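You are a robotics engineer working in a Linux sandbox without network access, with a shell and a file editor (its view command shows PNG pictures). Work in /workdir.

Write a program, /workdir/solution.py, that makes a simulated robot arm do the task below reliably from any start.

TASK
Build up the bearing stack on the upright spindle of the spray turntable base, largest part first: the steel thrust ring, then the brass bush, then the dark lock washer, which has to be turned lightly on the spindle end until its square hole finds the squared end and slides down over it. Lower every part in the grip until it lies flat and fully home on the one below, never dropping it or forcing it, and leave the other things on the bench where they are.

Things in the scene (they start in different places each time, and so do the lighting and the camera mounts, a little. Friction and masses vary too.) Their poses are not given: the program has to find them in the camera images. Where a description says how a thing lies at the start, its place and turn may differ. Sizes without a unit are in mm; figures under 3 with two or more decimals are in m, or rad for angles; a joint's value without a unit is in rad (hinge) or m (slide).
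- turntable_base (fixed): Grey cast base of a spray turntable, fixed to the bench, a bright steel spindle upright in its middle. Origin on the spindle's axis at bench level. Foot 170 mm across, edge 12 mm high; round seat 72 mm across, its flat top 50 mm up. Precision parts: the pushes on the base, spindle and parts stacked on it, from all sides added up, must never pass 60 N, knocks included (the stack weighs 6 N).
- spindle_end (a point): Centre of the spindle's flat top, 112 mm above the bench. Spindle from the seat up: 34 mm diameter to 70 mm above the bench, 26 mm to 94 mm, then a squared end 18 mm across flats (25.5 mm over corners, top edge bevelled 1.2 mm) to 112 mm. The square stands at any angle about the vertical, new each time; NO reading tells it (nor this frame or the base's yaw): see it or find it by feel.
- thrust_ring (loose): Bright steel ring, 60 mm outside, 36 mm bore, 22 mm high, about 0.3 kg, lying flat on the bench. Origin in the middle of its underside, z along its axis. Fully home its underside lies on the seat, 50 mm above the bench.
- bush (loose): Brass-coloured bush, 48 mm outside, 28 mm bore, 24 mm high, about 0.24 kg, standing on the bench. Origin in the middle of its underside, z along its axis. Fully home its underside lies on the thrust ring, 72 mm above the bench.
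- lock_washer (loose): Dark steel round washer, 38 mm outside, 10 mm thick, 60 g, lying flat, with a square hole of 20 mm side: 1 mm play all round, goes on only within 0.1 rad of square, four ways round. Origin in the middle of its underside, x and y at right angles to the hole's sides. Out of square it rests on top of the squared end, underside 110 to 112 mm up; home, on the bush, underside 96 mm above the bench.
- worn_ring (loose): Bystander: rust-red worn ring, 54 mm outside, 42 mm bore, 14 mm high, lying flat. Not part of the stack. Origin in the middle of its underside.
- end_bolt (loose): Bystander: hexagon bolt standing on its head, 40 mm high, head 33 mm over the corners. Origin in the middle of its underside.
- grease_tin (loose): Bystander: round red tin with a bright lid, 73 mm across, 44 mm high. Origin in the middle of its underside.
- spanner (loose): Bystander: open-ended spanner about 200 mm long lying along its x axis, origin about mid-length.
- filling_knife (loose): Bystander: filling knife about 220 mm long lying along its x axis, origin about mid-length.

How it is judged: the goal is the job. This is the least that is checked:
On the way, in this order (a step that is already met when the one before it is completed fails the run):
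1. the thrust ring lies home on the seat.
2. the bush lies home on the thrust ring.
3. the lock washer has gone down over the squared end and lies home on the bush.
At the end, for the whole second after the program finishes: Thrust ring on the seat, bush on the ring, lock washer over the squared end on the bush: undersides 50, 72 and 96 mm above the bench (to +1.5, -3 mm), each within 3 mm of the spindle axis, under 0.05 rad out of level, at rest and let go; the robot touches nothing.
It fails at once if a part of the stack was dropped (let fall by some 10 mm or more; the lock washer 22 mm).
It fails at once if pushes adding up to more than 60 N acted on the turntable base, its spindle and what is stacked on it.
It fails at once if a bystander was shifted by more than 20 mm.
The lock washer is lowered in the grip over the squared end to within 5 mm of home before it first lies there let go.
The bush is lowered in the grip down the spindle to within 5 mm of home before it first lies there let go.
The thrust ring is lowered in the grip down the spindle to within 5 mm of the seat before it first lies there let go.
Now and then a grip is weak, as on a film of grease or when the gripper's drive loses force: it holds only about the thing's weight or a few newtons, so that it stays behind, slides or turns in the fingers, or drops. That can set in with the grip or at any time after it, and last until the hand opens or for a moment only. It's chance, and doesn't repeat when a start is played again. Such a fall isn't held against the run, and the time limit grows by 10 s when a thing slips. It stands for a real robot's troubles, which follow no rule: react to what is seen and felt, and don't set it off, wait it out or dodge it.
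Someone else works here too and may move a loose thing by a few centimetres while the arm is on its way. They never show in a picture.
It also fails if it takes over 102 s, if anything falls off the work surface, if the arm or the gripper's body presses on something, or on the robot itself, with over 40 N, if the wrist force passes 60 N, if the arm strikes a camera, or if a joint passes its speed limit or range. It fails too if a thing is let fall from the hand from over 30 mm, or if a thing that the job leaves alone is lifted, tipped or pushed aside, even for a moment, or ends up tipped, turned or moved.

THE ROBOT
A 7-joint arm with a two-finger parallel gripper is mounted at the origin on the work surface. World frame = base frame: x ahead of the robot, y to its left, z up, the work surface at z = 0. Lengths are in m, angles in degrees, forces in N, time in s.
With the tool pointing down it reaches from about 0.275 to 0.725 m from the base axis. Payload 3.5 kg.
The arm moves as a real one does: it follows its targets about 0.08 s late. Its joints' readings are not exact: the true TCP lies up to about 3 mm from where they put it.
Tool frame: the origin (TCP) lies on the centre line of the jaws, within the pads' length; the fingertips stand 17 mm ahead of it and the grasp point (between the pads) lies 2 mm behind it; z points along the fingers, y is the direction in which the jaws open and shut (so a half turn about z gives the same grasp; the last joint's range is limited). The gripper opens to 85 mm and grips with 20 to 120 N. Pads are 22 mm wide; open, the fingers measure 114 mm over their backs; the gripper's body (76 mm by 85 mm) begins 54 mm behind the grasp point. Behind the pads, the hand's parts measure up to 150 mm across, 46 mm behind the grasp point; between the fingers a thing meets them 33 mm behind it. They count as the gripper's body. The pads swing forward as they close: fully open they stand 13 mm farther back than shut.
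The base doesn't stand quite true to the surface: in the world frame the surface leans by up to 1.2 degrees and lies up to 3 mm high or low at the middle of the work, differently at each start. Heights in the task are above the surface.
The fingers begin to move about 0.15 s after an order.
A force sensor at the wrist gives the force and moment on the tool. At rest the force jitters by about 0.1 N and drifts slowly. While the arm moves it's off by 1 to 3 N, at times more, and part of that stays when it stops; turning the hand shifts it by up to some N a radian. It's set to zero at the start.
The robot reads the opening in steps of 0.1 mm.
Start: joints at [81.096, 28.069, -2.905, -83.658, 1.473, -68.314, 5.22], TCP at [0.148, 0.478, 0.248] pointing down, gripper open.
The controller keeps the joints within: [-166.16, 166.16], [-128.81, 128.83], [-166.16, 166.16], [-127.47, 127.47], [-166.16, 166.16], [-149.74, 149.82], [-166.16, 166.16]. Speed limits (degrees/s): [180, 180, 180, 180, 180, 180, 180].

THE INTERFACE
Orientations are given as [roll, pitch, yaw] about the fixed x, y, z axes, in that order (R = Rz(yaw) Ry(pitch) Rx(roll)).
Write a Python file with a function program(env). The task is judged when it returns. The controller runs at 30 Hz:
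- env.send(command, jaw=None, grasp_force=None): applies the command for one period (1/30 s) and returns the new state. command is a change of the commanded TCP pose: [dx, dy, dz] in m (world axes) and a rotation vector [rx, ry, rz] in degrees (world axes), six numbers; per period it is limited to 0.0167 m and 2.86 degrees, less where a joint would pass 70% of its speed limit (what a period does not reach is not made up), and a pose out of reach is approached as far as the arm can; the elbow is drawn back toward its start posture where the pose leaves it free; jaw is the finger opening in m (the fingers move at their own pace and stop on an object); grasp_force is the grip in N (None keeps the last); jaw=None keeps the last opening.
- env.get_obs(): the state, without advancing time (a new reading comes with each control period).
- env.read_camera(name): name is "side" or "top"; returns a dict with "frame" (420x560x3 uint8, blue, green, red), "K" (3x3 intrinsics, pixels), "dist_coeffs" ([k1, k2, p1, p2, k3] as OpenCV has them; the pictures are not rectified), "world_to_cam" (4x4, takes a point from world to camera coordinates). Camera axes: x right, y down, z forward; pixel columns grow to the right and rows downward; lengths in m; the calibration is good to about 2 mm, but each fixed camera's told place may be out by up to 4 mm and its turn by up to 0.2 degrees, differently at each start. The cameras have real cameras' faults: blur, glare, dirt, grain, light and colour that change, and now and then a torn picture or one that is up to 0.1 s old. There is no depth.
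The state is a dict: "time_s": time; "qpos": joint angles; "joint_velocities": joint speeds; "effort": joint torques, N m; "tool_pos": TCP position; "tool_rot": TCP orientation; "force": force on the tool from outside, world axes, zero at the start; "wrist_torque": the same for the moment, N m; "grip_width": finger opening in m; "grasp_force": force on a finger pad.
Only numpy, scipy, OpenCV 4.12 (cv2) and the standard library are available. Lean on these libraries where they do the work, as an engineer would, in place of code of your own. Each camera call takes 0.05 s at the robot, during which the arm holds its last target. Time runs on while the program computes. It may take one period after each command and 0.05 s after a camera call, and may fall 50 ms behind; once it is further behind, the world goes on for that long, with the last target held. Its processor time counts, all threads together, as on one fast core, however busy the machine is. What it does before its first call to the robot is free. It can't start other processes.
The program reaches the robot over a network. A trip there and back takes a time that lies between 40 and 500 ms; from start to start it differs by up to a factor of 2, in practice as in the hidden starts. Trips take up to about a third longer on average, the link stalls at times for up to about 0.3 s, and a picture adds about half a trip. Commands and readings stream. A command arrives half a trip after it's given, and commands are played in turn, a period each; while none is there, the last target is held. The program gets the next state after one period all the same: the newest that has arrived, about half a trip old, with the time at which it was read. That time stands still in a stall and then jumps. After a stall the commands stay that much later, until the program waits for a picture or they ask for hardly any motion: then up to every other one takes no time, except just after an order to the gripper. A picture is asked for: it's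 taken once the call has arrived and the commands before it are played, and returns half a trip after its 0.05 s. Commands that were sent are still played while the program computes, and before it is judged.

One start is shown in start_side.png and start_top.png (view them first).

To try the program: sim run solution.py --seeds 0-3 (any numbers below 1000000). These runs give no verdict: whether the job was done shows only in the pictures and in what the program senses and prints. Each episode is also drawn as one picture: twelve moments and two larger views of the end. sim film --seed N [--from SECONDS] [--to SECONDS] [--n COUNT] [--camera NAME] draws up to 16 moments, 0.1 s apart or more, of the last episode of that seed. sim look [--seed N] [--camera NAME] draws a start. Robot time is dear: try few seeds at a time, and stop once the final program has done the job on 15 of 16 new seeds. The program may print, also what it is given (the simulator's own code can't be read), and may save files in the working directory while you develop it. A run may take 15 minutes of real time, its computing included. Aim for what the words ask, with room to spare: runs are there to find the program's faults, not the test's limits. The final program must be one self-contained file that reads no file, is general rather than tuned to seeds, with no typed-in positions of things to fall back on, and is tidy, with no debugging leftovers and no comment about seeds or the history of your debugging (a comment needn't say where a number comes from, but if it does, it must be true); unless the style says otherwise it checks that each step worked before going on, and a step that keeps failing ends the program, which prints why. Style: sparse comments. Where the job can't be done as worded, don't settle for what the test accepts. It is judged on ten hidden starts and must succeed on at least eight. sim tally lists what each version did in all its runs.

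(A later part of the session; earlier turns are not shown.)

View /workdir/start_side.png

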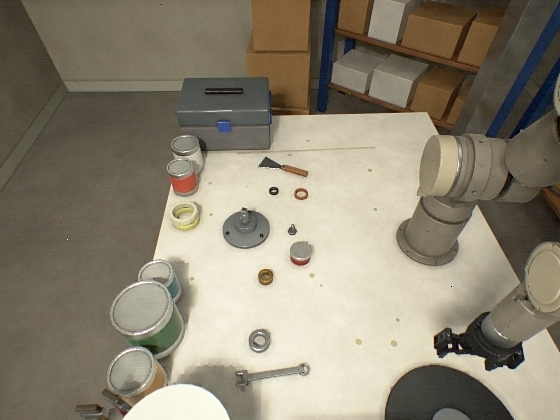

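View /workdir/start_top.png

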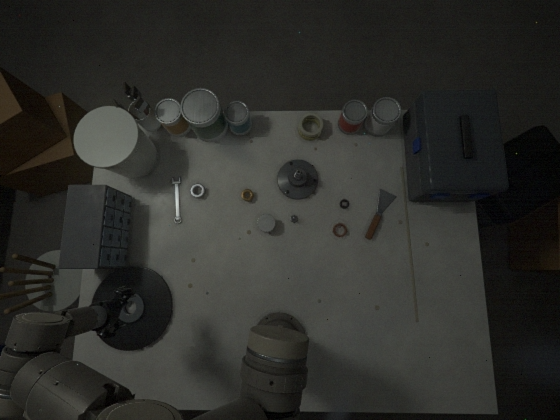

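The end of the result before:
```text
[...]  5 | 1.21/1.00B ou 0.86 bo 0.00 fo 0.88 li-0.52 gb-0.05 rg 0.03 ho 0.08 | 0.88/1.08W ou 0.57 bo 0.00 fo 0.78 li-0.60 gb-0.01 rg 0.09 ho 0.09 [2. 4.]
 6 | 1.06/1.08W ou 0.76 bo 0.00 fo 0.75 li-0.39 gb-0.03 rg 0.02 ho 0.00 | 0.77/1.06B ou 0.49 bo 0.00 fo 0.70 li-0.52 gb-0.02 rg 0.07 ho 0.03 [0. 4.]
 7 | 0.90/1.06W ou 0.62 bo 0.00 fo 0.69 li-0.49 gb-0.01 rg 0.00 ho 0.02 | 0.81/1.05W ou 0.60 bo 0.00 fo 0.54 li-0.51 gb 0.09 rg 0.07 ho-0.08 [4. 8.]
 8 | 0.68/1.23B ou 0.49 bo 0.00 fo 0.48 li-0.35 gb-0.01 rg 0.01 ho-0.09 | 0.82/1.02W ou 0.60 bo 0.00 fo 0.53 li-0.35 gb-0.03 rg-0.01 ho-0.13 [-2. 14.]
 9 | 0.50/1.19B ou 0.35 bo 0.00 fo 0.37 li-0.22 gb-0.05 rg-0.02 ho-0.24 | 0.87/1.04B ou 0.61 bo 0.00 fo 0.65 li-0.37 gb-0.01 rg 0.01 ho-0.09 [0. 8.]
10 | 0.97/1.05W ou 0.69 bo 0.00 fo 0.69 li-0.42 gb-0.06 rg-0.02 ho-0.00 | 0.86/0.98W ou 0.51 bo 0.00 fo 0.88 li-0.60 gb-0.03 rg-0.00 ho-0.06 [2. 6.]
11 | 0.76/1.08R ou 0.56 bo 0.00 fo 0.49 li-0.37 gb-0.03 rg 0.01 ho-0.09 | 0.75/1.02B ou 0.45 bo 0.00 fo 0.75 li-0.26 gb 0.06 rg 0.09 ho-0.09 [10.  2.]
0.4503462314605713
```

```bash
cd /workdir; cat > exp1.py <<'E'
import numpy as np, pickle, time
from scipy.spatial.transform import Rotation as Rot
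def program(env):
    L=[];o=env.get_obs();S=dict(p=o['tool_pos'].copy(),R=Rot.from_euler('xyz',o['tool_rot'],degrees=True),o=o,tag='',jaw=.085)
    def step(p=None,R=None,jaw=None):
        p=S['p'] if p is None else p;R=S['R'] if R is None else R
        if jaw is not None:S['jaw']=jaw
        o=env.send(np.r_[p-S['p'],(R*S['R'].inv()).as_rotvec(degrees=True)],jaw=jaw,grasp_force=20)
        S.update(p=np.array(p),R=R,o=o);L.append(dict(o,cmd=S['p'],tag=S['tag'],jaw=S['jaw']));return o
    def wait(t):
        for _ in range(int(t*30)):step()
    def move(p,yaw,T):
        p0,R0=S['p'],S['R'];rv=(Rot.from_euler('xyz',[180,0,yaw],degrees=True)*R0.inv()).as_rotvec();n=int(T*30)
        for i in range(1,n+1):
            s=.5-.5*np.cos(np.pi*i/n);step(p0+s*(np.array(p)-p0),Rot.from_rotvec(rv*s)*R0)
    def f0():return np.mean([l['force'] for l in L[-6:]],0)
    def push(d,v,dist,lim):
        b=f0();d=np.array(d,float)
        for i in range(int(dist/v*30)):
            o=step(S['p']+d*v/30)
            if -(o['force']-b)@d>lim:break
    S['tag']='go';move([.42,.15,.2],45,1.6);move([.575,.068,.17],0,1.2);wait(.6)
    shots=[env.read_camera(c) for c in('top','side')]
    S['tag']='close';step(jaw=0.);wait(1.4);S['tag']='open';step(jaw=.055);wait(1.2)
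    S['tag']='down';move([.575,.068,.135],0,.6);wait(.3);push([0,0,-1],.025,.04,5);wait(.5)
    shots+=[env.read_camera(c) for c in('top','side')]
    for yaw in(0,90):
        S['tag']='turn';move(S['p'],yaw,1.3 if yaw else .1);wait(.5)
        c=S['p'].copy();y=S['R'].apply([0,1,0])
        for sg in(1,-1):
            S['tag']='side%d%+d'%(yaw,sg);push(sg*y,.012,.03,2.5);wait(.7);S['tag']='back';move(c,yaw,.5);wait(.4)
    S['tag']='up';move([.575,.068,.18],90,.8);move([.5,-.17,.12],0,1.5);move([.5,-.17,.03],0,.8);wait(.4)
    for w in(.055,.08,.04):
        step(jaw=w);wait(.7)
        S['tag']='bench%d'%(w*1e3);push([0,0,-1],.01,.035,3);wait(.7);S['tag']='back';move(S['p']+[0,0,.010],0,.4);wait(.3)
    pickle.dump((L,shots),open('data/e1.pkl','wb'))
E
sim run exp1.py --seeds 0; cat > pl.py <<'E'
import numpy as np,cv2
def plot(t,panels,f,W=1800,h=170,tags=None):
    im=np.full((h*len(panels),W,3),255,np.uint8);t=np.array(t);X=((t-t[0])/(t[-1]-t[0])*(W-70)+60)
    for k,(n,y) in enumerate(panels):
        y=np.array(y,float).reshape(len(t),-1);lo,hi=np.nanmin(y),np.nanmax(y)+1e-9
        Y=lambda v:(k+1)*h-8-(v-lo)/(hi-lo)*(h-22)
        for v in np.linspace(lo,hi,5):
            cv2.line(im,(60,int(Y(v))),(W,int(Y(v))),(225,)*3);cv2.putText(im,'%.4g'%v,(0,int(Y(v))+4),0,.4,(0,0,0))
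        for s in np.arange(np.ceil(t[0]),t[-1],1 if t[-1]-t[0]<45 else 2):
            x=int(np.interp(s,t,X));cv2.line(im,(x,k*h),(x,k*h+h),(235,)*3);cv2.putText(im,'%d'%s,(x,k*h+h-1),0,.35,(90,90,90))
        for j in range(y.shape[1]):cv2.polylines(im,[np.int32(np.c_[X,Y(y[:,j])]*8)],False,[(0,0,220),(0,150,0),(220,0,0),(0,0,0)][j],1,cv2.LINE_AA,3)
        cv2.putText(im,n,(70,k*h+12),0,.5,(0,0,0))
    if tags:
        m=0
        for i in range(len(t)):
            if i==0 or tags[i]!=tags[i-1]:m+=1;cv2.putText(im,tags[i],(int(X[i]),26+12*(m%4)),0,.4,(130,0,130))
    cv2.imwrite(f,im)
E
cat > p1.py <<'E'
import pickle,numpy as np;from pl import plot
L,sh=pickle.load(open('data/e1.pkl','rb'));g=lambda k:np.array([l[k] for l in L])
plot(g('time_s'),[('pos',g('tool_pos')),('err mm',np.clip((g('cmd')-g('tool_pos'))*1e3,-5,5)),('F',g('force')),('M',g('wrist_torque')),('w',np.c_[g('grip_width'),g('jaw')]*1e3),('gf',g('grasp_force'))],'pics/p.png',tags=list(g('tag')))
E
python3 p1.py; ls pics
```

View /workdir/pics/p.png

```text
seed 0: stopped at 31.22 s: the force at the wrist passed 60 N (31.22 s)
  peaks (forces smoothed over 0.04 s; joint_speed as a share of its limit): {'wrist_N': 60.24, 'joint_speed': 0.43}
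seed 0 drawn, picture: /workdir/pics/film_13_0.png
1 run
film_13_0.png
look_1.png
o0.png
o1.png
o2.png
Traceback (most recent call last):
  File "/workdir/p1.py", line 2, in <module>
    L,sh=pickle.load(open('data/e1.pkl','rb'));g=lambda k:np.array([l[k] for l in L])
                     ~~~~^^^^^^^^^^^^^^^^^^^^
FileNotFoundError: [Errno 2] No such file or directory: 'data/e1.pkl'
```

```text
The path /workdir/pics/p.png does not exist. Please provide a valid path.
```

View /workdir/pics/film_13_0.png

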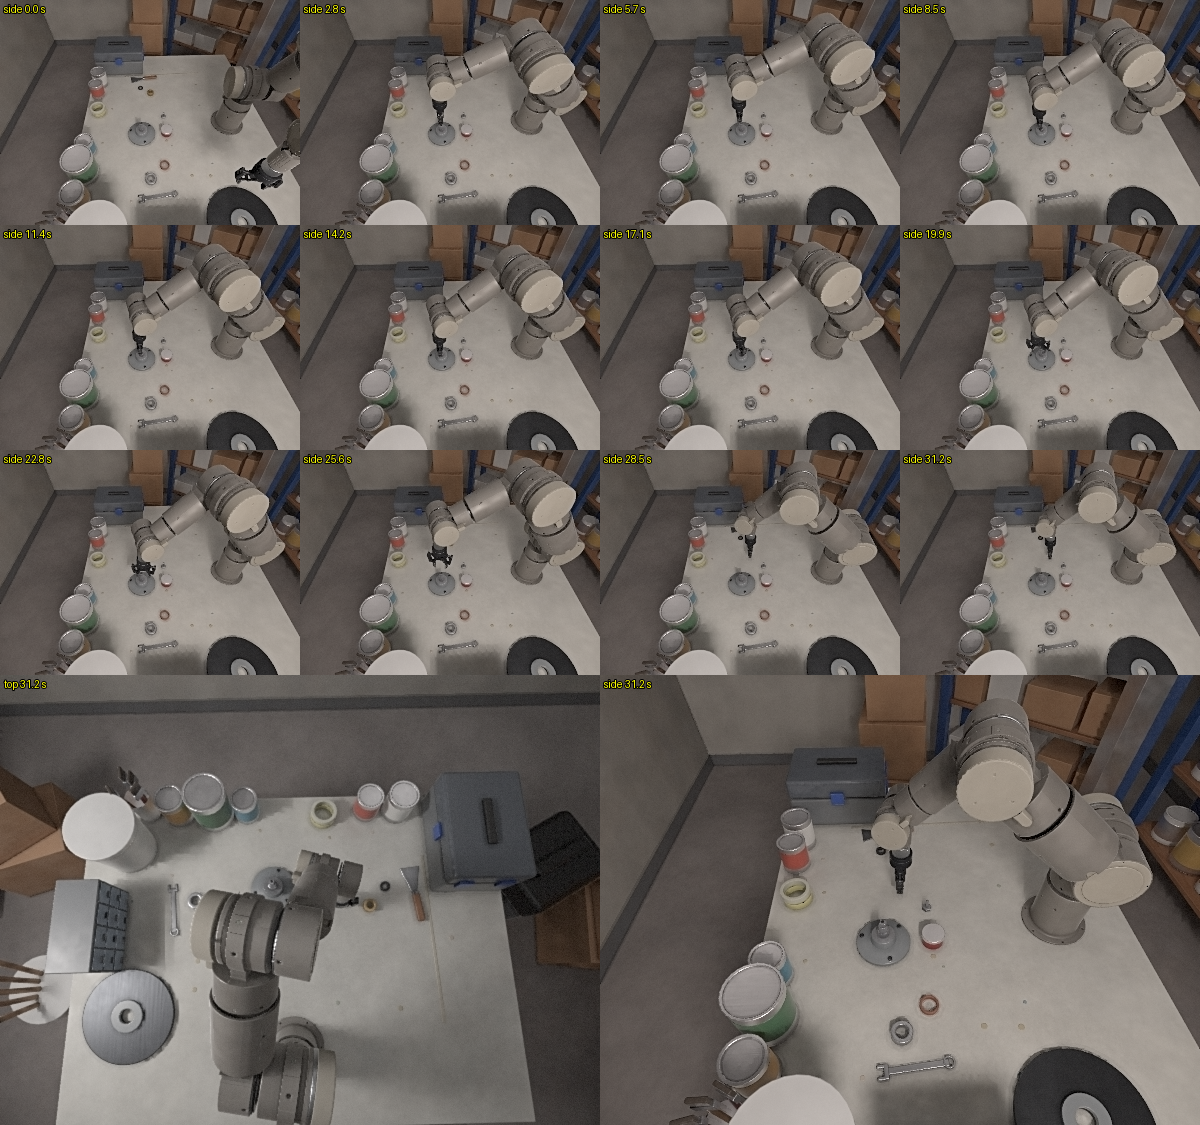

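```bash
cd /workdir; python3 - <<'E'
s=open('exp1.py').read()
s=s.replace("move([.5,-.17,.03],0,.8);wait(.4)","move([.5,-.17,.024],0,.8);wait(.4);pickle.dump((L,shots),open('data/e1.pkl','wb'))")
s=s.replace("push([0,0,-1],.01,.035,3);wait(.7);S['tag']='back';move(S['p']+[0,0,.010],0,.4);wait(.3)","push([0,0,-1],.004,.035,2.5);wait(.5);S['tag']='back';move(S['p']+[0,0,.004 if w>.06 else .002],0,.4);wait(.3);pickle.dump((L,shots),open('data/e1.pkl','wb'))")
s=s.replace("(.055,.08,.04)","(.04,.06,.08)")
open('exp1.py','w').write(s)
E
sim run exp1.py --seeds 0; python3 p1.py
```

View /workdir/pics/p.png

```text
seed 0: ran (40.71 s)
  peaks (forces smoothed over 0.04 s; joint_speed as a share of its limit): {'wrist_N': 31.26, 'joint_speed': 0.43}
seed 0 drawn, picture: /workdir/pics/film_14_0.png
1 run
```

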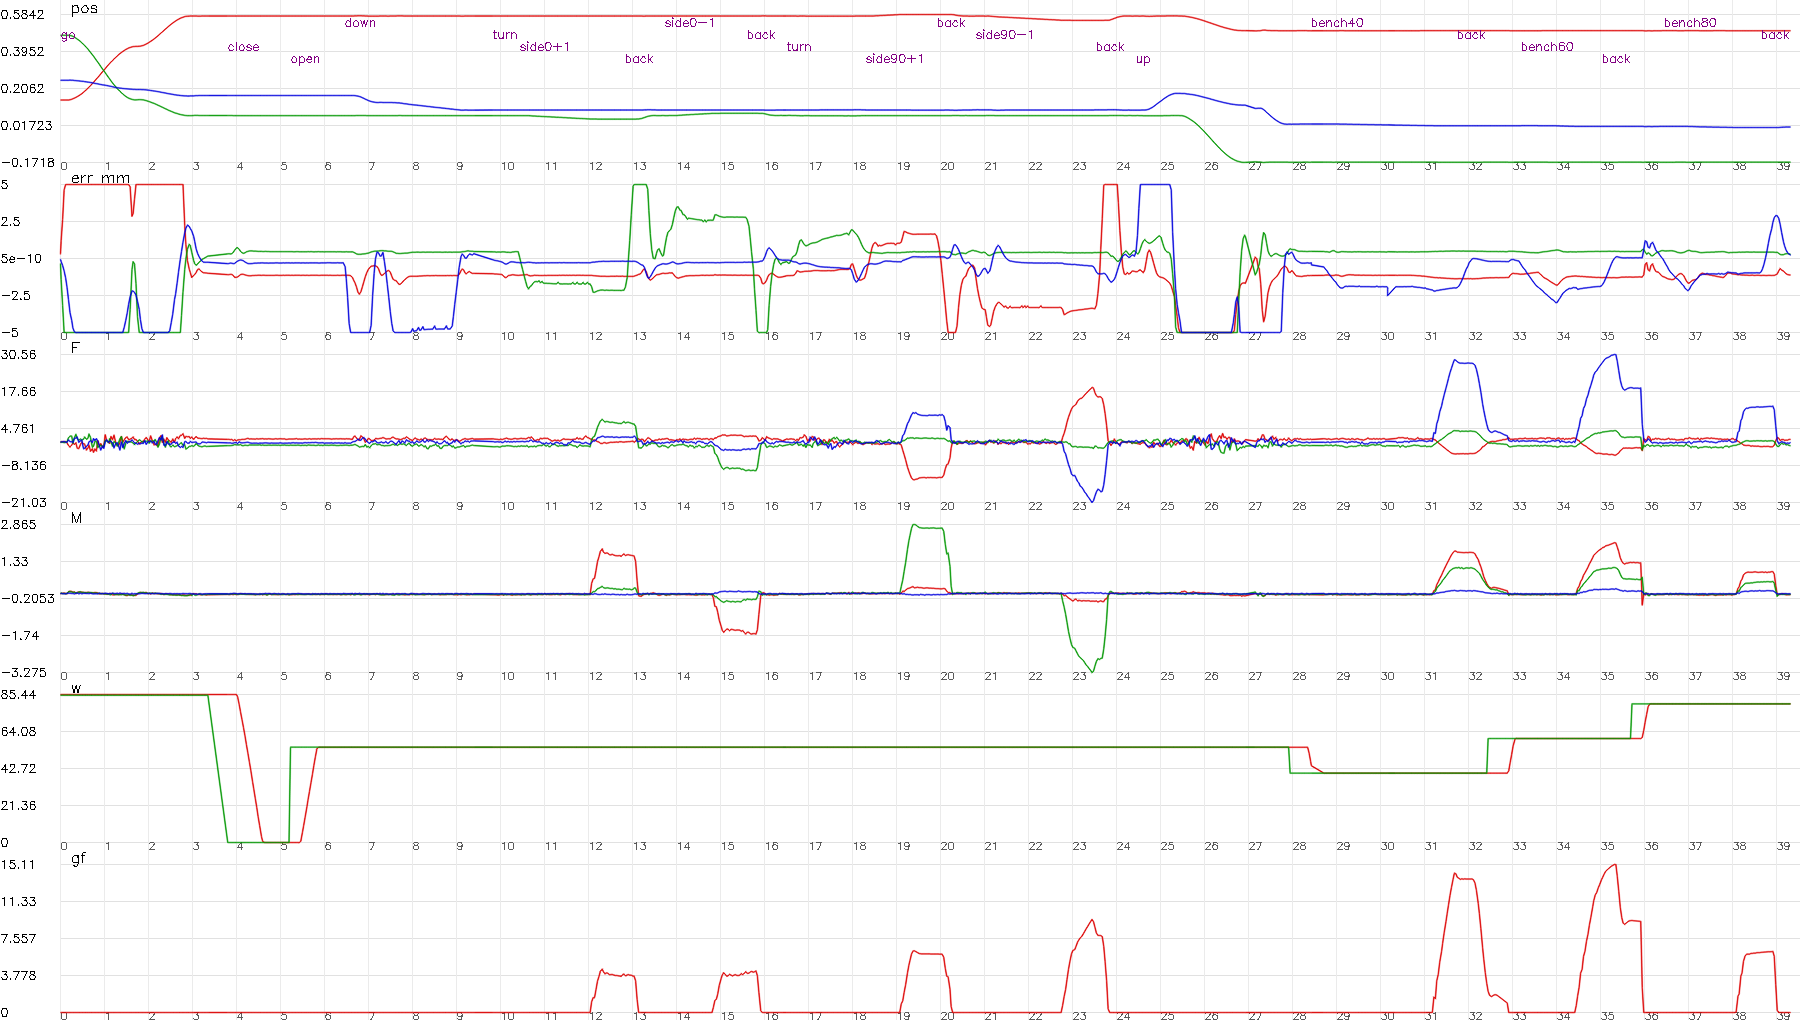

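```bash
cd /workdir; cat > p2.py <<'E'
import pickle,numpy as np
np.set_printoptions(precision=2,suppress=True,linewidth=200)
L,sh=pickle.load(open('data/e1.pkl','rb'));g=lambda k:np.array([l[k] for l in L])
def show(a,b,st=1):
    for i,l in enumerate(L):
        if a<l['time_s']<b and i%st==0:print(i,'%.3f'%l['time_s'],l['tag'],l['cmd']*1e3,l['tool_pos']*1e3,l['tool_rot'],l['force'],l['wrist_torque'],'%.1f %.2f'%(l['grip_width']*1e3,l['grasp_force']))
    print()
show(3.7,4.8,2);show(11.8,12.5);show(14.6,15.1);show(18.9,19.3);show(22.55,23.5);show(30.9,32.5,2);show(34.2,34.6);show(37.9,38.5)
t=g('time_s');print([(round(t[i],2),round(d,2)) for i,d in enumerate(np.diff(t)) if d>.07])
for a,b in((4.8,6.3),(8,9),(10.8,11.8),(29,31)):
    m=(t>a)&(t<b);print(g('force')[m].std(0),g('wrist_torque')[m].std(0)*1e3,g('tool_pos')[m].std(0)*1e3,g('force')[m].mean(0),g('wrist_torque')[m].mean(0)*1e3)
import cv2
cv2.imwrite('pics/v.png',np.vstack([np.hstack([s['frame'] for s in sh[:2]]),np.hstack([s['frame'] for s in sh[2:]])]))
E
python3 p2.py
```

```text
102 3.800 close [575.  68. 170.] [576.09  67.69 170.35] [179.92  -0.02  -0.07] [ 0.94 -1.21 -0.27] [-0.04 -0.03 -0.02] 85.4 0.00
104 3.858 close [575.  68. 170.] [576.08  67.69 170.32] [179.92  -0.02  -0.07] [ 0.87 -1.24 -0.26] [-0.04 -0.03 -0.01] 85.4 0.00
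106 3.925 close [575.  68. 170.] [576.15  67.58 170.35] [179.9   -0.02  -0.08] [ 0.54 -1.04 -0.35] [-0.05 -0.01  0.  ] 85.4 0.00
108 4.000 close [575.  68. 170.] [576.27  67.28 170.23] [179.86  -0.03  -0.09] [ 0.48 -0.98 -0.2 ] [-0.05 -0.02 -0.01] 85.4 0.00
110 4.058 close [575.  68. 170.] [576.17  67.38 170.13] [179.87  -0.01  -0.08] [ 0.83 -0.97  0.08] [-0.03 -0.03 -0.01] 79.8 0.00
112 4.125 close [575.  68. 170.] [576.07  67.62 170.13] [179.89  -0.    -0.06] [ 0.93 -1.17 -0.25] [-0.02 -0.03 -0.01] 70.9 0.00
114 4.192 close [575.  68. 170.] [576.11  67.62 170.24] [179.9   -0.01  -0.06] [ 1.01 -1.09 -0.17] [-0.02 -0.04 -0.  ] 61.5 0.00
116 4.258 close [575.  68. 170.] [576.16  67.52 170.34] [179.9   -0.02  -0.07] [ 1.29 -1.19 -0.06] [-0.04 -0.03 -0.01] 51.6 0.00
118 4.325 close [575.  68. 170.] [576.17  67.49 170.35] [179.9   -0.03  -0.07] [ 1.1  -1.03 -0.35] [-0.03 -0.04 -0.01] 41.4 0.00
120 4.392 close [575.  68. 170.] [576.15  67.5  170.33] [179.9   -0.02  -0.07] [ 1.06 -1.02 -0.36] [-0.05 -0.03 -0.02] 30.9 0.00
122 4.458 close [575.  68. 170.] [576.14  67.51 170.31] [179.9   -0.02  -0.07] [ 1.16 -1.02 -0.36] [-0.04 -0.04 -0.02] 20.2 0.00
124 4.525 close [575.  68. 170.] [576.14  67.52 170.31] [179.9   -0.02  -0.07] [ 1.13 -0.97 -0.37] [-0.04 -0.04 -0.01] 9.8 0.00
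126 4.592 close [575.  68. 170.] [576.14  67.53 170.3 ] [179.9   -0.02  -0.07] [ 1.2  -1.02 -0.36] [-0.05 -0.04 -0.01] 0.7 0.00
128 4.658 close [575.  68. 170.] [576.15  67.52 170.31] [179.9   -0.02  -0.07] [ 1.12 -1.08 -0.26] [-0.04 -0.03  0.  ] 0.0 0.00
130 4.725 close [575.  68. 170.] [576.15  67.54 170.31] [179.9   -0.02  -0.07] [ 1.19 -1.04 -0.34] [-0.03 -0.04 -0.  ] 0.0 0.00
132 4.792 close [575.  68. 170.] [576.14  67.54 170.31] [179.9   -0.02  -0.07] [ 1.09 -1.11 -0.32] [-0.04 -0.03 -0.02] 0.0 0.00

331 11.833 side0+1 [575.    50.8   95.83] [576.14  52.53  96.12] [179.9   -0.02  -0.07] [ 1.05 -1.27 -0.36] [-0.03 -0.05 -0.02] 55.0 0.00
332 11.875 side0+1 [575.    50.4   95.83] [576.14  52.02  96.12] [179.9   -0.02  -0.07] [ 1.02 -1.41 -0.48] [-0.03 -0.04 -0.03] 55.0 0.00
333 11.900 side0+1 [575.    50.    95.83] [576.14  51.73  96.12] [179.9   -0.02  -0.07] [ 1.73 -1.33 -0.31] [-0.04 -0.06 -0.  ] 55.0 0.00
334 11.933 side0+1 [575.    49.6   95.83] [576.14  51.31  96.13] [179.9   -0.02  -0.07] [ 2.08 -1.3  -0.13] [-0.03 -0.05 -0.02] 55.0 0.00
335 11.975 side0+1 [575.    49.2   95.83] [576.14  50.82  96.12] [179.9   -0.02  -0.07] [ 1.56 -1.37 -0.44] [-0.04 -0.04 -0.02] 55.0 0.00
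336 12.000 side0+1 [575.    48.8   95.83] [576.14  50.53  96.12] [179.9   -0.02  -0.07] [ 1.46 -1.45 -0.61] [-0.03 -0.04 -0.02] 55.0 0.00
337 12.033 side0+1 [575.    48.4   95.83] [576.14  50.13  96.13] [179.9   -0.02  -0.07] [ 1.13 -1.61 -0.69] [-0.05 -0.03 -0.01] 55.0 0.00
338 12.067 side0+1 [575.    48.    95.83] [576.14  49.91  96.1 ] [179.92  -0.02  -0.08] [ 0.98  0.87 -0.11] [ 0.42  0.02 -0.03] 55.0 1.08
339 12.100 side0+1 [575.    47.6   95.83] [576.16  49.89  96.09] [179.94  -0.02  -0.06] [0.7  1.77 0.39] [ 0.61  0.07 -0.03] 55.0 1.52
340 12.133 side0+1 [575.    47.6   95.83] [576.17  49.89  96.08] [179.96  -0.02  -0.03] [0.76 1.94 0.38] [ 0.62  0.08 -0.01] 55.0 1.50
341 12.167 side0+1 [575.    47.6   95.83] [576.18  49.84  96.07] [179.98  -0.03  -0.02] [0.46 3.48 0.69] [ 0.95  0.12 -0.01] 55.0 2.33
342 12.200 side0+1 [575.    47.6   95.83] [576.19  49.79  96.05] [-179.99   -0.03   -0.02] [0.18 5.17 1.57] [ 1.32  0.21 -0.04] 55.0 3.20
343 12.233 side0+1 [575.    47.6   95.83] [576.19  49.76  96.04] [-179.97   -0.03    0.  ] [0.01 6.37 1.61] [ 1.53  0.22 -0.04] 55.0 3.68
344 12.267 side0+1 [575.    47.6   95.83] [576.2   49.74  96.04] [-179.95   -0.03    0.01] [-0.41  7.39  1.77] [ 1.74  0.25 -0.04] 55.0 4.20
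345 12.308 side0+1 [575.    47.6   95.83] [576.21  49.73  96.03] [-179.93   -0.03    0.01] [-0.49  7.87  2.04] [ 1.85  0.29 -0.03] 55.0 4.43
346 12.333 side0+1 [575.    47.6   95.83] [576.21  49.74  96.03] [-179.93   -0.03    0.02] [-0.27  7.53  2.01] [ 1.73  0.25 -0.04] 55.0 4.16
347 12.367 side0+1 [575.    47.6   95.83] [576.21  49.76  96.03] [-179.93   -0.03    0.02] [-0.18  7.04  1.74] [ 1.66  0.22 -0.02] 55.0 3.94
348 12.400 side0+1 [575.    47.6   95.83] [576.21  49.74  96.03] [-179.93   -0.03    0.02] [-0.38  7.18  1.8 ] [ 1.68  0.23 -0.03] 55.0 4.02
349 12.433 side0+1 [575.    47.6   95.83] [576.21  49.75  96.03] [-179.93   -0.03    0.02] [-0.32  7.15  1.8 ] [ 1.67  0.23 -0.04] 55.0 4.00
350 12.467 side0+1 [575.    47.6   95.83] [576.21  49.75  96.03] [-179.93   -0.03    0.02] [-0.21  6.98  1.76] [ 1.62  0.22 -0.04] 55.0 3.88

414 14.608 side0-1 [575.    78.8   95.83] [576.14  76.31  96.11] [179.9   -0.02  -0.07] [ 1.14 -1.78 -0.07] [-0.05 -0.03  0.  ] 55.0 0.00
415 14.633 side0-1 [575.    79.2   95.83] [576.14  76.61  96.12] [179.9   -0.02  -0.07] [ 1.09 -1.74 -0.48] [-0.06 -0.02 -0.01] 55.0 0.00
416 14.675 side0-1 [575.    79.6   95.83] [576.14  77.12  96.12] [179.9   -0.02  -0.07] [ 1.22 -1.21 -0.47] [-0.04 -0.05 -0.01] 55.0 0.00
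417 14.700 side0-1 [575.    80.    95.83] [576.13  77.42  96.11] [179.9   -0.02  -0.07] [ 1.15 -1.24 -0.63] [-0.04 -0.05 -0.02] 55.0 0.00
418 14.733 side0-1 [575.    80.4   95.83] [576.14  77.82  96.11] [179.9   -0.02  -0.07] [ 0.88 -1.47 -0.18] [-0.04 -0.03 -0.02] 55.0 0.00
419 14.767 side0-1 [575.    80.8   95.83] [576.14  78.21  96.12] [179.9   -0.02  -0.07] [ 1.15 -1.08  0.16] [-0.04 -0.04 -0.02] 55.0 0.00
420 14.800 side0-1 [575.    81.2   95.83] [576.13  78.62  96.11] [179.9   -0.02  -0.07] [ 1.12 -1.4   0.03] [-0.04 -0.04 -0.02] 55.0 0.00
421 14.833 side0-1 [575.    81.6   95.83] [576.14  79.    96.12] [179.9   -0.02  -0.06] [ 0.87 -1.66 -0.48] [-0.19 -0.05 -0.01] 55.0 0.51
422 14.867 side0-1 [575.    82.    95.83] [576.1   79.06  96.12] [179.86  -0.01  -0.03] [ 1.47 -3.98 -1.13] [-0.54 -0.14  0.02] 55.0 1.24
423 14.900 side0-1 [575.    82.    95.83] [576.12  79.06  96.13] [179.84  -0.01  -0.06] [ 1.44 -4.35 -1.27] [-0.55 -0.13  0.01] 55.0 1.35
424 14.933 side0-1 [575.    82.    95.83] [576.12  79.1   96.12] [179.82  -0.01  -0.07] [ 1.91 -5.37 -1.41] [-0.78 -0.2   0.03] 55.0 1.90
425 14.967 side0-1 [575.    82.    95.83] [576.12  79.15  96.12] [179.79  -0.01  -0.08] [ 2.05 -6.93 -2.02] [-1.1  -0.24  0.06] 55.0 2.77
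426 15.008 side0-1 [575.    82.    95.83] [576.12  79.19  96.11] [179.76  -0.01  -0.1 ] [ 2.22 -8.38 -2.56] [-1.36 -0.31  0.08] 55.0 3.45
427 15.033 side0-1 [575.    82.    95.83] [576.12  79.2   96.11] [179.75  -0.    -0.09] [ 2.46 -9.09 -2.7 ] [-1.52 -0.34  0.08] 55.0 3.81
428 15.067 side0-1 [575.    82.    95.83] [576.12  79.22  96.11] [179.73  -0.    -0.09] [ 2.46 -9.47 -2.89] [-1.61 -0.36  0.09] 55.0 4.06

544 18.933 side90+1 [583.    68.    95.83] [581.99  67.61  96.05] [179.9   -0.02  81.72] [ 0.01  0.16 -0.48] [ 0.    0.01 -0.  ] 55.0 0.00
545 18.975 side90+1 [583.4   68.    95.83] [582.48  67.61  96.05] [179.9   -0.02  81.71] [-0.53 -0.23 -0.44] [0.01 0.02 0.  ] 55.0 0.00
546 19.000 side90+1 [583.8   68.    95.83] [582.78  67.61  96.06] [179.9   -0.02  81.71] [-0.54 -0.59 -0.36] [-0.    0.    0.01] 55.0 0.00
547 19.033 side90+1 [584.2   68.    95.83] [583.17  67.61  96.06] [179.9   -0.02  81.72] [-0.47 -0.03 -0.1 ] [-0.    0.02  0.01] 55.0 0.00
548 19.067 side90+1 [584.6   68.    95.83] [583.57  67.61  96.05] [179.9   -0.02  81.72] [-0.69 -0.3  -0.34] [-0.02  0.    0.01] 55.0 0.00
549 19.100 side90+1 [585.    68.    95.83] [583.9   67.6   96.05] [179.91  -0.02  81.71] [-0.96 -0.01  0.3 ] [ 0.01  0.29 -0.01] 55.0 0.86
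550 19.133 side90+1 [585.4   68.    95.83] [583.92  67.59  95.97] [179.96  -0.01  81.7 ] [-2.85  0.47  2.22] [ 0.1   0.56 -0.02] 55.0 1.19
551 19.167 side90+1 [585.8   68.    95.83] [583.97  67.59  95.95] [-179.99    0.01   81.7 ] [-4.38  0.53  2.87] [ 0.09  0.92 -0.01] 55.0 2.04
552 19.200 side90+1 [585.8   68.    95.83] [584.01  67.58  95.91] [-179.94    0.02   81.7 ] [-6.18  0.86  4.41] [ 0.14  1.28 -0.04] 55.0 2.83
553 19.242 side90+1 [585.8   68.    95.83] [584.07  67.57  95.85] [-179.89    0.04   81.7 ] [-8.73  1.4   6.42] [ 0.2   1.83 -0.03] 55.0 4.04
554 19.275 side90+1 [585.8   68.    95.83] [584.1   67.57  95.82] [-179.84    0.05   81.7 ] [-10.15   1.35   7.25] [ 0.22  2.19 -0.05] 55.0 4.82

653 22.567 side90-1 [553.4   68.    95.83] [556.72  67.58  96.15] [179.9   -0.02  81.71] [-0.23  0.11  0.15] [0. 0. 0.] 55.0 0.00
654 22.600 side90-1 [553.    68.    95.83] [556.32  67.6   96.15] [179.9   -0.02  81.71] [-0.76  0.21  0.12] [-0.    0.01  0.  ] 55.0 0.00
655 22.633 side90-1 [552.6   68.    95.83] [555.92  67.59  96.14] [179.9   -0.02  81.71] [-0.64 -0.22 -0.18] [-0.   -0.01  0.01] 55.0 0.00
656 22.667 side90-1 [552.2   68.    95.83] [555.52  67.59  96.15] [179.9   -0.02  81.71] [-0.2  -0.04 -0.19] [ 0.   -0.    0.01] 55.0 0.00
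657 22.700 side90-1 [551.8   68.    95.83] [555.11  67.59  96.15] [179.9   -0.02  81.71] [-0.14  0.22 -0.18] [-0.01 -0.01 -0.  ] 55.0 0.00
658 22.733 side90-1 [551.4   68.    95.83] [554.72  67.59  96.15] [179.9   -0.02  81.71] [-0.32  0.08  0.02] [0.01 0.01 0.01] 55.0 0.00
659 22.767 side90-1 [551.    68.    95.83] [554.46  67.6   96.16] [179.87  -0.03  81.72] [ 1.64  0.02 -0.76] [-0.02 -0.31 -0.  ] 55.0 0.72
660 22.800 side90-1 [550.6   68.    95.83] [554.39  67.61  96.2 ] [179.83  -0.04  81.72] [ 3.05 -0.06 -3.19] [-0.09 -0.56 -0.01] 55.0 1.62
661 22.833 side90-1 [550.6   68.    95.83] [554.36  67.61  96.21] [179.79  -0.05  81.72] [ 4.89  0.09 -4.16] [-0.08 -0.86 -0.01] 55.0 2.35
662 22.867 side90-1 [550.6   68.    95.83] [554.29  67.62  96.22] [179.74  -0.06  81.72] [ 6.9  -0.06 -5.94] [-0.13 -1.19  0.01] 55.0 3.37
663 22.900 side90-1 [550.6   68.    95.83] [554.23  67.63  96.23] [179.7   -0.07  81.72] [ 8.69 -0.52 -7.79] [-0.18 -1.57  0.01] 55.0 4.41
664 22.933 side90-1 [550.6   68.    95.83] [554.19  67.62  96.23] [179.66  -0.08  81.74] [10.14 -0.59 -9.19] [-0.23 -1.86  0.02] 55.0 5.25
665 22.967 side90-1 [550.6   68.    95.83] [554.15  67.61  96.25] [179.61  -0.09  81.75] [ 11.51  -1.43 -11.08] [-0.28 -2.12  0.01] 55.0 5.98
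666 23.000 side90-1 [550.6   68.    95.83] [554.13  67.62  96.24] [179.59  -0.1   81.75] [ 12.36  -1.64 -11.68] [-0.31 -2.24  0.01] 55.0 6.33
667 23.042 side90-1 [550.6   68.    95.83] [554.12  67.62  96.24] [179.58  -0.1   81.75] [ 12.77  -1.52 -11.61] [-0.26 -2.27  0.01] 55.0 6.41
668 23.067 side90-1 [550.6   68.    95.83] [554.11  67.61  96.25] [179.57  -0.11  81.75] [ 13.16  -1.54 -12.42] [-0.23 -2.37  0.01] 55.0 6.71
669 23.108 side90-1 [550.6   68.    95.83] [554.09  67.63  96.27] [179.57  -0.11  81.75] [ 14.26  -1.78 -13.77] [-0.31 -2.51  0.02] 55.0 7.19
670 23.133 side90-1 [550.6   68.    95.83] [554.08  67.62  96.27] [179.56  -0.11  81.76] [ 14.82  -1.72 -14.13] [-0.29 -2.6   0.02] 55.0 7.38
671 23.167 side90-1 [550.6   68.    95.83] [554.06  67.63  96.28] [179.56  -0.12  81.76] [ 15.17  -1.64 -15.37] [-0.29 -2.66  0.03] 55.0 7.63
672 23.200 side90-1 [550.6   68.    95.83] [554.06  67.62  96.29] [179.55  -0.12  81.76] [ 15.27  -1.71 -15.71] [-0.31 -2.71  0.03] 55.0 7.76
673 23.242 side90-1 [550.6   68.    95.83] [554.04  67.62  96.3 ] [179.54  -0.13  81.76] [ 15.92  -1.8  -16.64] [-0.3  -2.79  0.03] 55.0 8.05
674 23.267 side90-1 [550.6   68.    95.83] [554.03  67.62  96.31] [179.54  -0.13  81.76] [ 16.4   -1.77 -17.39] [-0.3  -2.86  0.02] 55.0 8.27
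675 23.300 side90-1 [550.6   68.    95.83] [554.01  67.62  96.31] [179.53  -0.13  81.76] [ 17.    -1.75 -17.98] [-0.31 -2.96  0.01] 55.0 8.53
676 23.333 side90-1 [550.6   68.    95.83] [554.    67.62  96.32] [179.53  -0.13  81.76] [ 17.52  -1.76 -18.89] [-0.3  -3.03  0.03] 55.0 8.78
677 23.367 side90-1 [550.6   68.    95.83] [553.99  67.62  96.33] [179.52  -0.14  81.76] [ 18.07  -1.79 -19.48] [-0.3  -3.11  0.02] 55.0 9.01
678 23.400 side90-1 [550.6   68.    95.83] [553.97  67.61  96.34] [179.51  -0.14  81.77] [ 18.5   -1.91 -20.28] [-0.32 -3.18  0.03] 55.0 9.26
679 23.433 side90-1 [550.6   68.    95.83] [553.97  67.63  96.35] [179.51  -0.14  81.77] [ 19.    -1.91 -21.03] [-0.31 -3.28  0.03] 55.0 9.50
680 23.467 side90-1 [550.6   68.    95.83] [553.98  67.61  96.38] [179.5   -0.14  81.77] [ 18.84  -2.24 -20.41] [-0.32 -3.23  0.03] 55.0 9.26

904 30.933 bench40 [ 500.  -170.    14.8] [ 501.19 -170.45   16.79] [179.9   -0.03  -6.08] [ 1.03 -1.43  0.57] [-0.05 -0.04 -0.01] 40.0 0.00
906 31.008 bench40 [ 500.   -170.     14.53] [ 501.22 -170.46   16.53] [179.9   -0.03  -6.08] [ 1.14 -1.32  0.28] [-0.03 -0.05 -0.01] 40.0 0.00
908 31.067 bench40 [ 500.   -170.     14.27] [ 501.24 -170.45   16.33] [179.9   -0.04  -6.08] [ 1.06 -1.56  0.31] [-0.04 -0.04 -0.03] 40.0 0.00
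910 31.133 bench40 [ 500. -170.   14.] [ 501.26 -170.46   16.11] [179.9   -0.04  -6.08] [ 1.22 -1.58  0.39] [-0.04 -0.05 -0.02] 40.0 0.00
912 31.200 bench40 [ 500.   -170.     13.73] [ 501.29 -170.47   15.93] [179.9   -0.05  -6.07] [ 0.92 -0.91  3.24] [ 0.12  0.03 -0.01] 40.0 1.57
914 31.267 bench40 [ 500.   -170.     13.73] [ 501.3  -170.47   15.9 ] [179.9   -0.04  -6.06] [ 0.21 -0.17  6.35] [0.36 0.22 0.02] 40.0 3.22
916 31.333 bench40 [ 500.   -170.     13.73] [ 501.31 -170.48   15.87] [179.89  -0.04  -6.05] [-0.66  0.58 10.57] [0.62 0.37 0.04] 40.0 5.14
918 31.400 bench40 [ 500.   -170.     13.73] [ 501.32 -170.48   15.83] [179.89  -0.04  -6.04] [-1.49  1.26 14.34] [0.87 0.54 0.05] 40.0 7.06
920 31.475 bench40 [ 500.   -170.     13.73] [ 501.34 -170.49   15.8 ] [179.89  -0.04  -6.03] [-2.39  2.2  18.86] [1.16 0.72 0.08] 40.0 9.30
922 31.533 bench40 [ 500.   -170.     13.73] [ 501.35 -170.49   15.77] [179.89  -0.04  -6.02] [-3.03  2.86 22.25] [1.36 0.86 0.1 ] 40.0 10.97
924 31.600 bench40 [ 500.   -170.     13.73] [ 501.36 -170.5    15.75] [179.88  -0.04  -6.02] [-3.83  3.41 25.78] [1.6  0.99 0.12] 40.0 12.78
926 31.667 bench40 [ 500.   -170.     13.73] [ 501.37 -170.5    15.73] [179.88  -0.03  -6.01] [-4.11  3.98 28.71] [1.76 1.05 0.13] 40.0 14.23
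928 31.733 back [ 500.   -170.     13.77] [ 501.37 -170.49   15.73] [179.88  -0.03  -6.01] [-4.05  3.94 27.95] [1.72 1.06 0.1 ] 40.0 13.78
930 31.800 back [ 500.   -170.     14.03] [ 501.37 -170.5    15.74] [179.88  -0.03  -6.01] [-4.08  3.7  27.52] [1.71 1.05 0.12] 40.0 13.59
932 31.867 back [ 500.   -170.     14.47] [ 501.37 -170.5    15.74] [179.88  -0.03  -6.01] [-4.04  3.77 27.47] [1.69 1.03 0.11] 40.0 13.61
934 31.933 back [ 500.   -170.     14.99] [ 501.37 -170.5    15.73] [179.88  -0.03  -6.01] [-4.08  3.8  27.49] [1.7  1.06 0.1 ] 40.0 13.62
936 32.000 back [ 500.   -170.     15.44] [ 501.37 -170.49   15.74] [179.88  -0.03  -6.01] [-4.01  3.81 27.52] [1.71 1.05 0.11] 40.0 13.63
938 32.067 back [ 500.  -170.    15.7] [ 501.38 -170.5    15.74] [179.88  -0.03  -6.01] [-4.02  3.8  27.5 ] [1.7  1.06 0.1 ] 40.0 13.63
940 32.133 back [ 500.   -170.     15.73] [ 501.37 -170.49   15.74] [179.88  -0.03  -6.01] [-3.89  3.66 26.75] [1.65 1.   0.11] 40.0 13.21
942 32.208 back [ 500.   -170.     15.73] [ 501.36 -170.48   15.78] [179.88  -0.03  -6.02] [-3.2   2.87 22.56] [1.41 0.89 0.09] 40.0 11.13
944 32.267 back [ 500.   -170.     15.73] [ 501.35 -170.48   15.82] [179.88  -0.04  -6.03] [-2.48  1.94 17.41] [1.1  0.73 0.07] 40.0 8.57
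946 32.333 back [ 500.   -170.     15.73] [ 501.32 -170.48   15.87] [179.88  -0.05  -6.04] [-1.49  0.9  11.1 ] [0.7  0.52 0.05] 40.0 5.46
948 32.400 back [ 500.   -170.     15.73] [ 501.32 -170.47   15.91] [179.89  -0.05  -6.05] [-0.55  0.26  6.22] [0.42 0.33 0.02] 40.0 2.97
950 32.467 back [ 500.   -170.     15.73] [ 501.3  -170.47   15.93] [179.89  -0.05  -6.06] [-0.02 -0.36  3.71] [0.25 0.2  0.02] 40.0 1.73

1003 34.233 bench60 [ 500.   -170.     11.33] [ 501.24 -170.44   13.44] [179.9   -0.04  -6.08] [ 1.07 -1.54 -0.03] [-0.05 -0.03 -0.01] 60.0 0.00
1004 34.275 bench60 [ 500.  -170.    11.2] [ 501.23 -170.44   13.23] [179.9   -0.04  -6.08] [ 1.2  -1.41  0.11] [-0.05 -0.04 -0.02] 60.0 0.00
1005 34.300 bench60 [ 500.   -170.     11.07] [ 501.22 -170.45   13.11] [179.9   -0.03  -6.08] [ 1.08 -1.31 -0.04] [-0.04 -0.04 -0.02] 60.0 0.00
1006 34.333 bench60 [ 500.   -170.     10.93] [ 501.21 -170.45   12.95] [179.9   -0.03  -6.08] [ 1.3  -1.31 -0.2 ] [-0.04 -0.05 -0.02] 60.0 0.00
1007 34.375 bench60 [ 500.  -170.    10.8] [ 501.2  -170.44   12.76] [179.9   -0.03  -6.08] [ 1.42 -1.53  0.21] [-0.04 -0.05 -0.02] 60.0 0.00
1008 34.400 bench60 [ 500.   -170.     10.67] [ 501.18 -170.44   12.65] [179.9   -0.03  -6.08] [ 1.37 -1.58 -0.13] [-0.04 -0.04 -0.01] 60.0 0.00
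1009 34.433 bench60 [ 500.   -170.     10.53] [ 501.18 -170.44   12.51] [179.9   -0.03  -6.08] [ 1.25 -1.46  1.29] [ 0.01 -0.06 -0.02] 60.0 0.71
1010 34.467 bench60 [ 500.  -170.    10.4] [ 501.2  -170.45   12.49] [179.9   -0.03  -6.06] [ 0.63 -0.91  3.44] [0.21 0.13 0.01] 60.0 1.67
1011 34.500 bench60 [ 500.  -170.    10.4] [ 501.2  -170.45   12.47] [179.9   -0.03  -6.07] [ 0.51 -0.65  5.39] [0.31 0.11 0.  ] 60.0 2.57
1012 34.533 bench60 [ 500.  -170.    10.4] [ 501.22 -170.45   12.44] [179.9   -0.03  -6.06] [-0.32 -0.21  8.28] [0.49 0.25 0.04] 60.0 4.01
1013 34.567 bench60 [ 500.  -170.    10.4] [ 501.22 -170.45   12.43] [179.89  -0.03  -6.05] [-0.65  0.12  9.23] [0.59 0.3  0.04] 60.0 4.41

1114 37.933 bench80 [ 500.   -170.      6.27] [ 500.99 -170.4     7.22] [179.9   -0.    -6.08] [ 0.87 -1.48  0.32] [-0.05 -0.03 -0.01] 80.0 0.00
1115 37.967 bench80 [ 500.   -170.      6.13] [ 501.03 -170.4     7.1 ] [179.9   -0.01  -6.08] [ 1.16 -1.37 -0.  ] [-0.06 -0.04 -0.01] 80.0 0.00
1116 38.000 bench80 [ 500. -170.    6.] [ 501.05 -170.41    6.97] [179.9   -0.01  -6.07] [ 1.19 -1.21 -0.04] [-0.05 -0.03 -0.01] 80.0 0.00
1117 38.033 bench80 [ 500.   -170.      5.87] [ 501.06 -170.41    6.84] [179.9   -0.01  -6.07] [ 0.76 -1.15  0.09] [-0.04 -0.02 -0.02] 80.0 0.00
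1118 38.067 bench80 [ 500.   -170.      5.73] [ 501.08 -170.41    6.71] [179.9   -0.01  -6.07] [ 0.95 -1.09  0.17] [-0.02 -0.03 -0.01] 80.0 0.04
1119 38.108 bench80 [ 500.  -170.     5.6] [ 501.1  -170.42    6.65] [179.9   -0.01  -6.06] [ 0.22 -0.84  3.48] [0.21 0.11 0.02] 80.0 1.66
1120 38.133 bench80 [ 500.  -170.     5.6] [ 501.09 -170.43    6.65] [179.9   -0.01  -6.06] [ 0.11 -0.73  3.79] [0.28 0.09 0.  ] 80.0 1.89
1121 38.175 bench80 [ 500.  -170.     5.6] [ 501.11 -170.42    6.61] [179.9   -0.01  -6.05] [-0.48 -0.44  7.47] [0.52 0.25 0.06] 80.0 3.72
1122 38.200 bench80 [ 500.  -170.     5.6] [ 501.12 -170.43    6.61] [179.9   -0.01  -6.05] [-0.57 -0.14  8.25] [0.59 0.28 0.07] 80.0 4.02
1123 38.233 bench80 [ 500.  -170.     5.6] [ 501.12 -170.43    6.58] [179.9   -0.01  -6.04] [-1.    0.06 10.53] [0.77 0.36 0.08] 80.0 5.22
1124 38.267 bench80 [ 500.  -170.     5.6] [ 501.13 -170.43    6.58] [179.9   -0.01  -6.03] [-1.16  0.34 11.47] [0.84 0.41 0.09] 80.0 5.74
1125 38.300 bench80 [ 500.  -170.     5.6] [ 501.13 -170.44    6.57] [179.9   -0.01  -6.03] [-1.19  0.47 11.78] [0.87 0.43 0.09] 80.0 5.94
1126 38.333 bench80 [ 500.  -170.     5.6] [ 501.14 -170.43    6.57] [179.89  -0.01  -6.03] [-1.14  0.46 11.81] [0.89 0.43 0.08] 80.0 5.95
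1127 38.367 bench80 [ 500.  -170.     5.6] [ 501.14 -170.43    6.57] [179.89  -0.01  -6.03] [-1.21  0.35 12.01] [0.88 0.43 0.1 ] 80.0 5.95
1128 38.400 bench80 [ 500.  -170.     5.6] [ 501.14 -170.42    6.57] [179.89  -0.01  -6.02] [-1.39  0.34 12.12] [0.88 0.44 0.11] 80.0 6.01
1129 38.442 bench80 [ 500.  -170.     5.6] [ 501.13 -170.43    6.57] [179.89  -0.01  -6.03] [-1.31  0.4  12.13] [0.88 0.44 0.11] 80.0 6.04
1130 38.467 bench80 [ 500.  -170.     5.6] [ 501.14 -170.43    6.57] [179.89  -0.01  -6.03] [-1.4   0.41 12.15] [0.89 0.46 0.1 ] 80.0 6.06

[(np.float64(3.35), np.float64(0.45)), (np.float64(9.39), np.float64(0.44)), (np.float64(16.4), np.float64(0.1)), (np.float64(26.92), np.float64(0.23)), (np.float64(28.42), np.float64(0.28)), (np.float64(30.15), np.float64(0.18))]
[0.05 0.05 0.07] [6.54 6.48 6.71] [0. 0. 0.] [ 1.1  -1.1  -0.29] [-36.81 -34.69 -13.65]
[0.31 0.45 0.42] [8.43 7.49 7.56] [0.02 0.   7.25] [ 1.05 -1.38  0.03] [-37.11 -36.21 -12.94]
[0.3  0.24 0.36] [10.35  8.33  6.14] [0.01 3.32 0.  ] [ 0.92 -1.21 -0.3 ] [-35.95 -28.97  -9.51]
[0.19 0.22 0.29] [9.45 8.22 7.06] [0.02 0.01 2.25] [ 1.12 -1.31  0.03] [-44.32 -41.22 -15.28]
```

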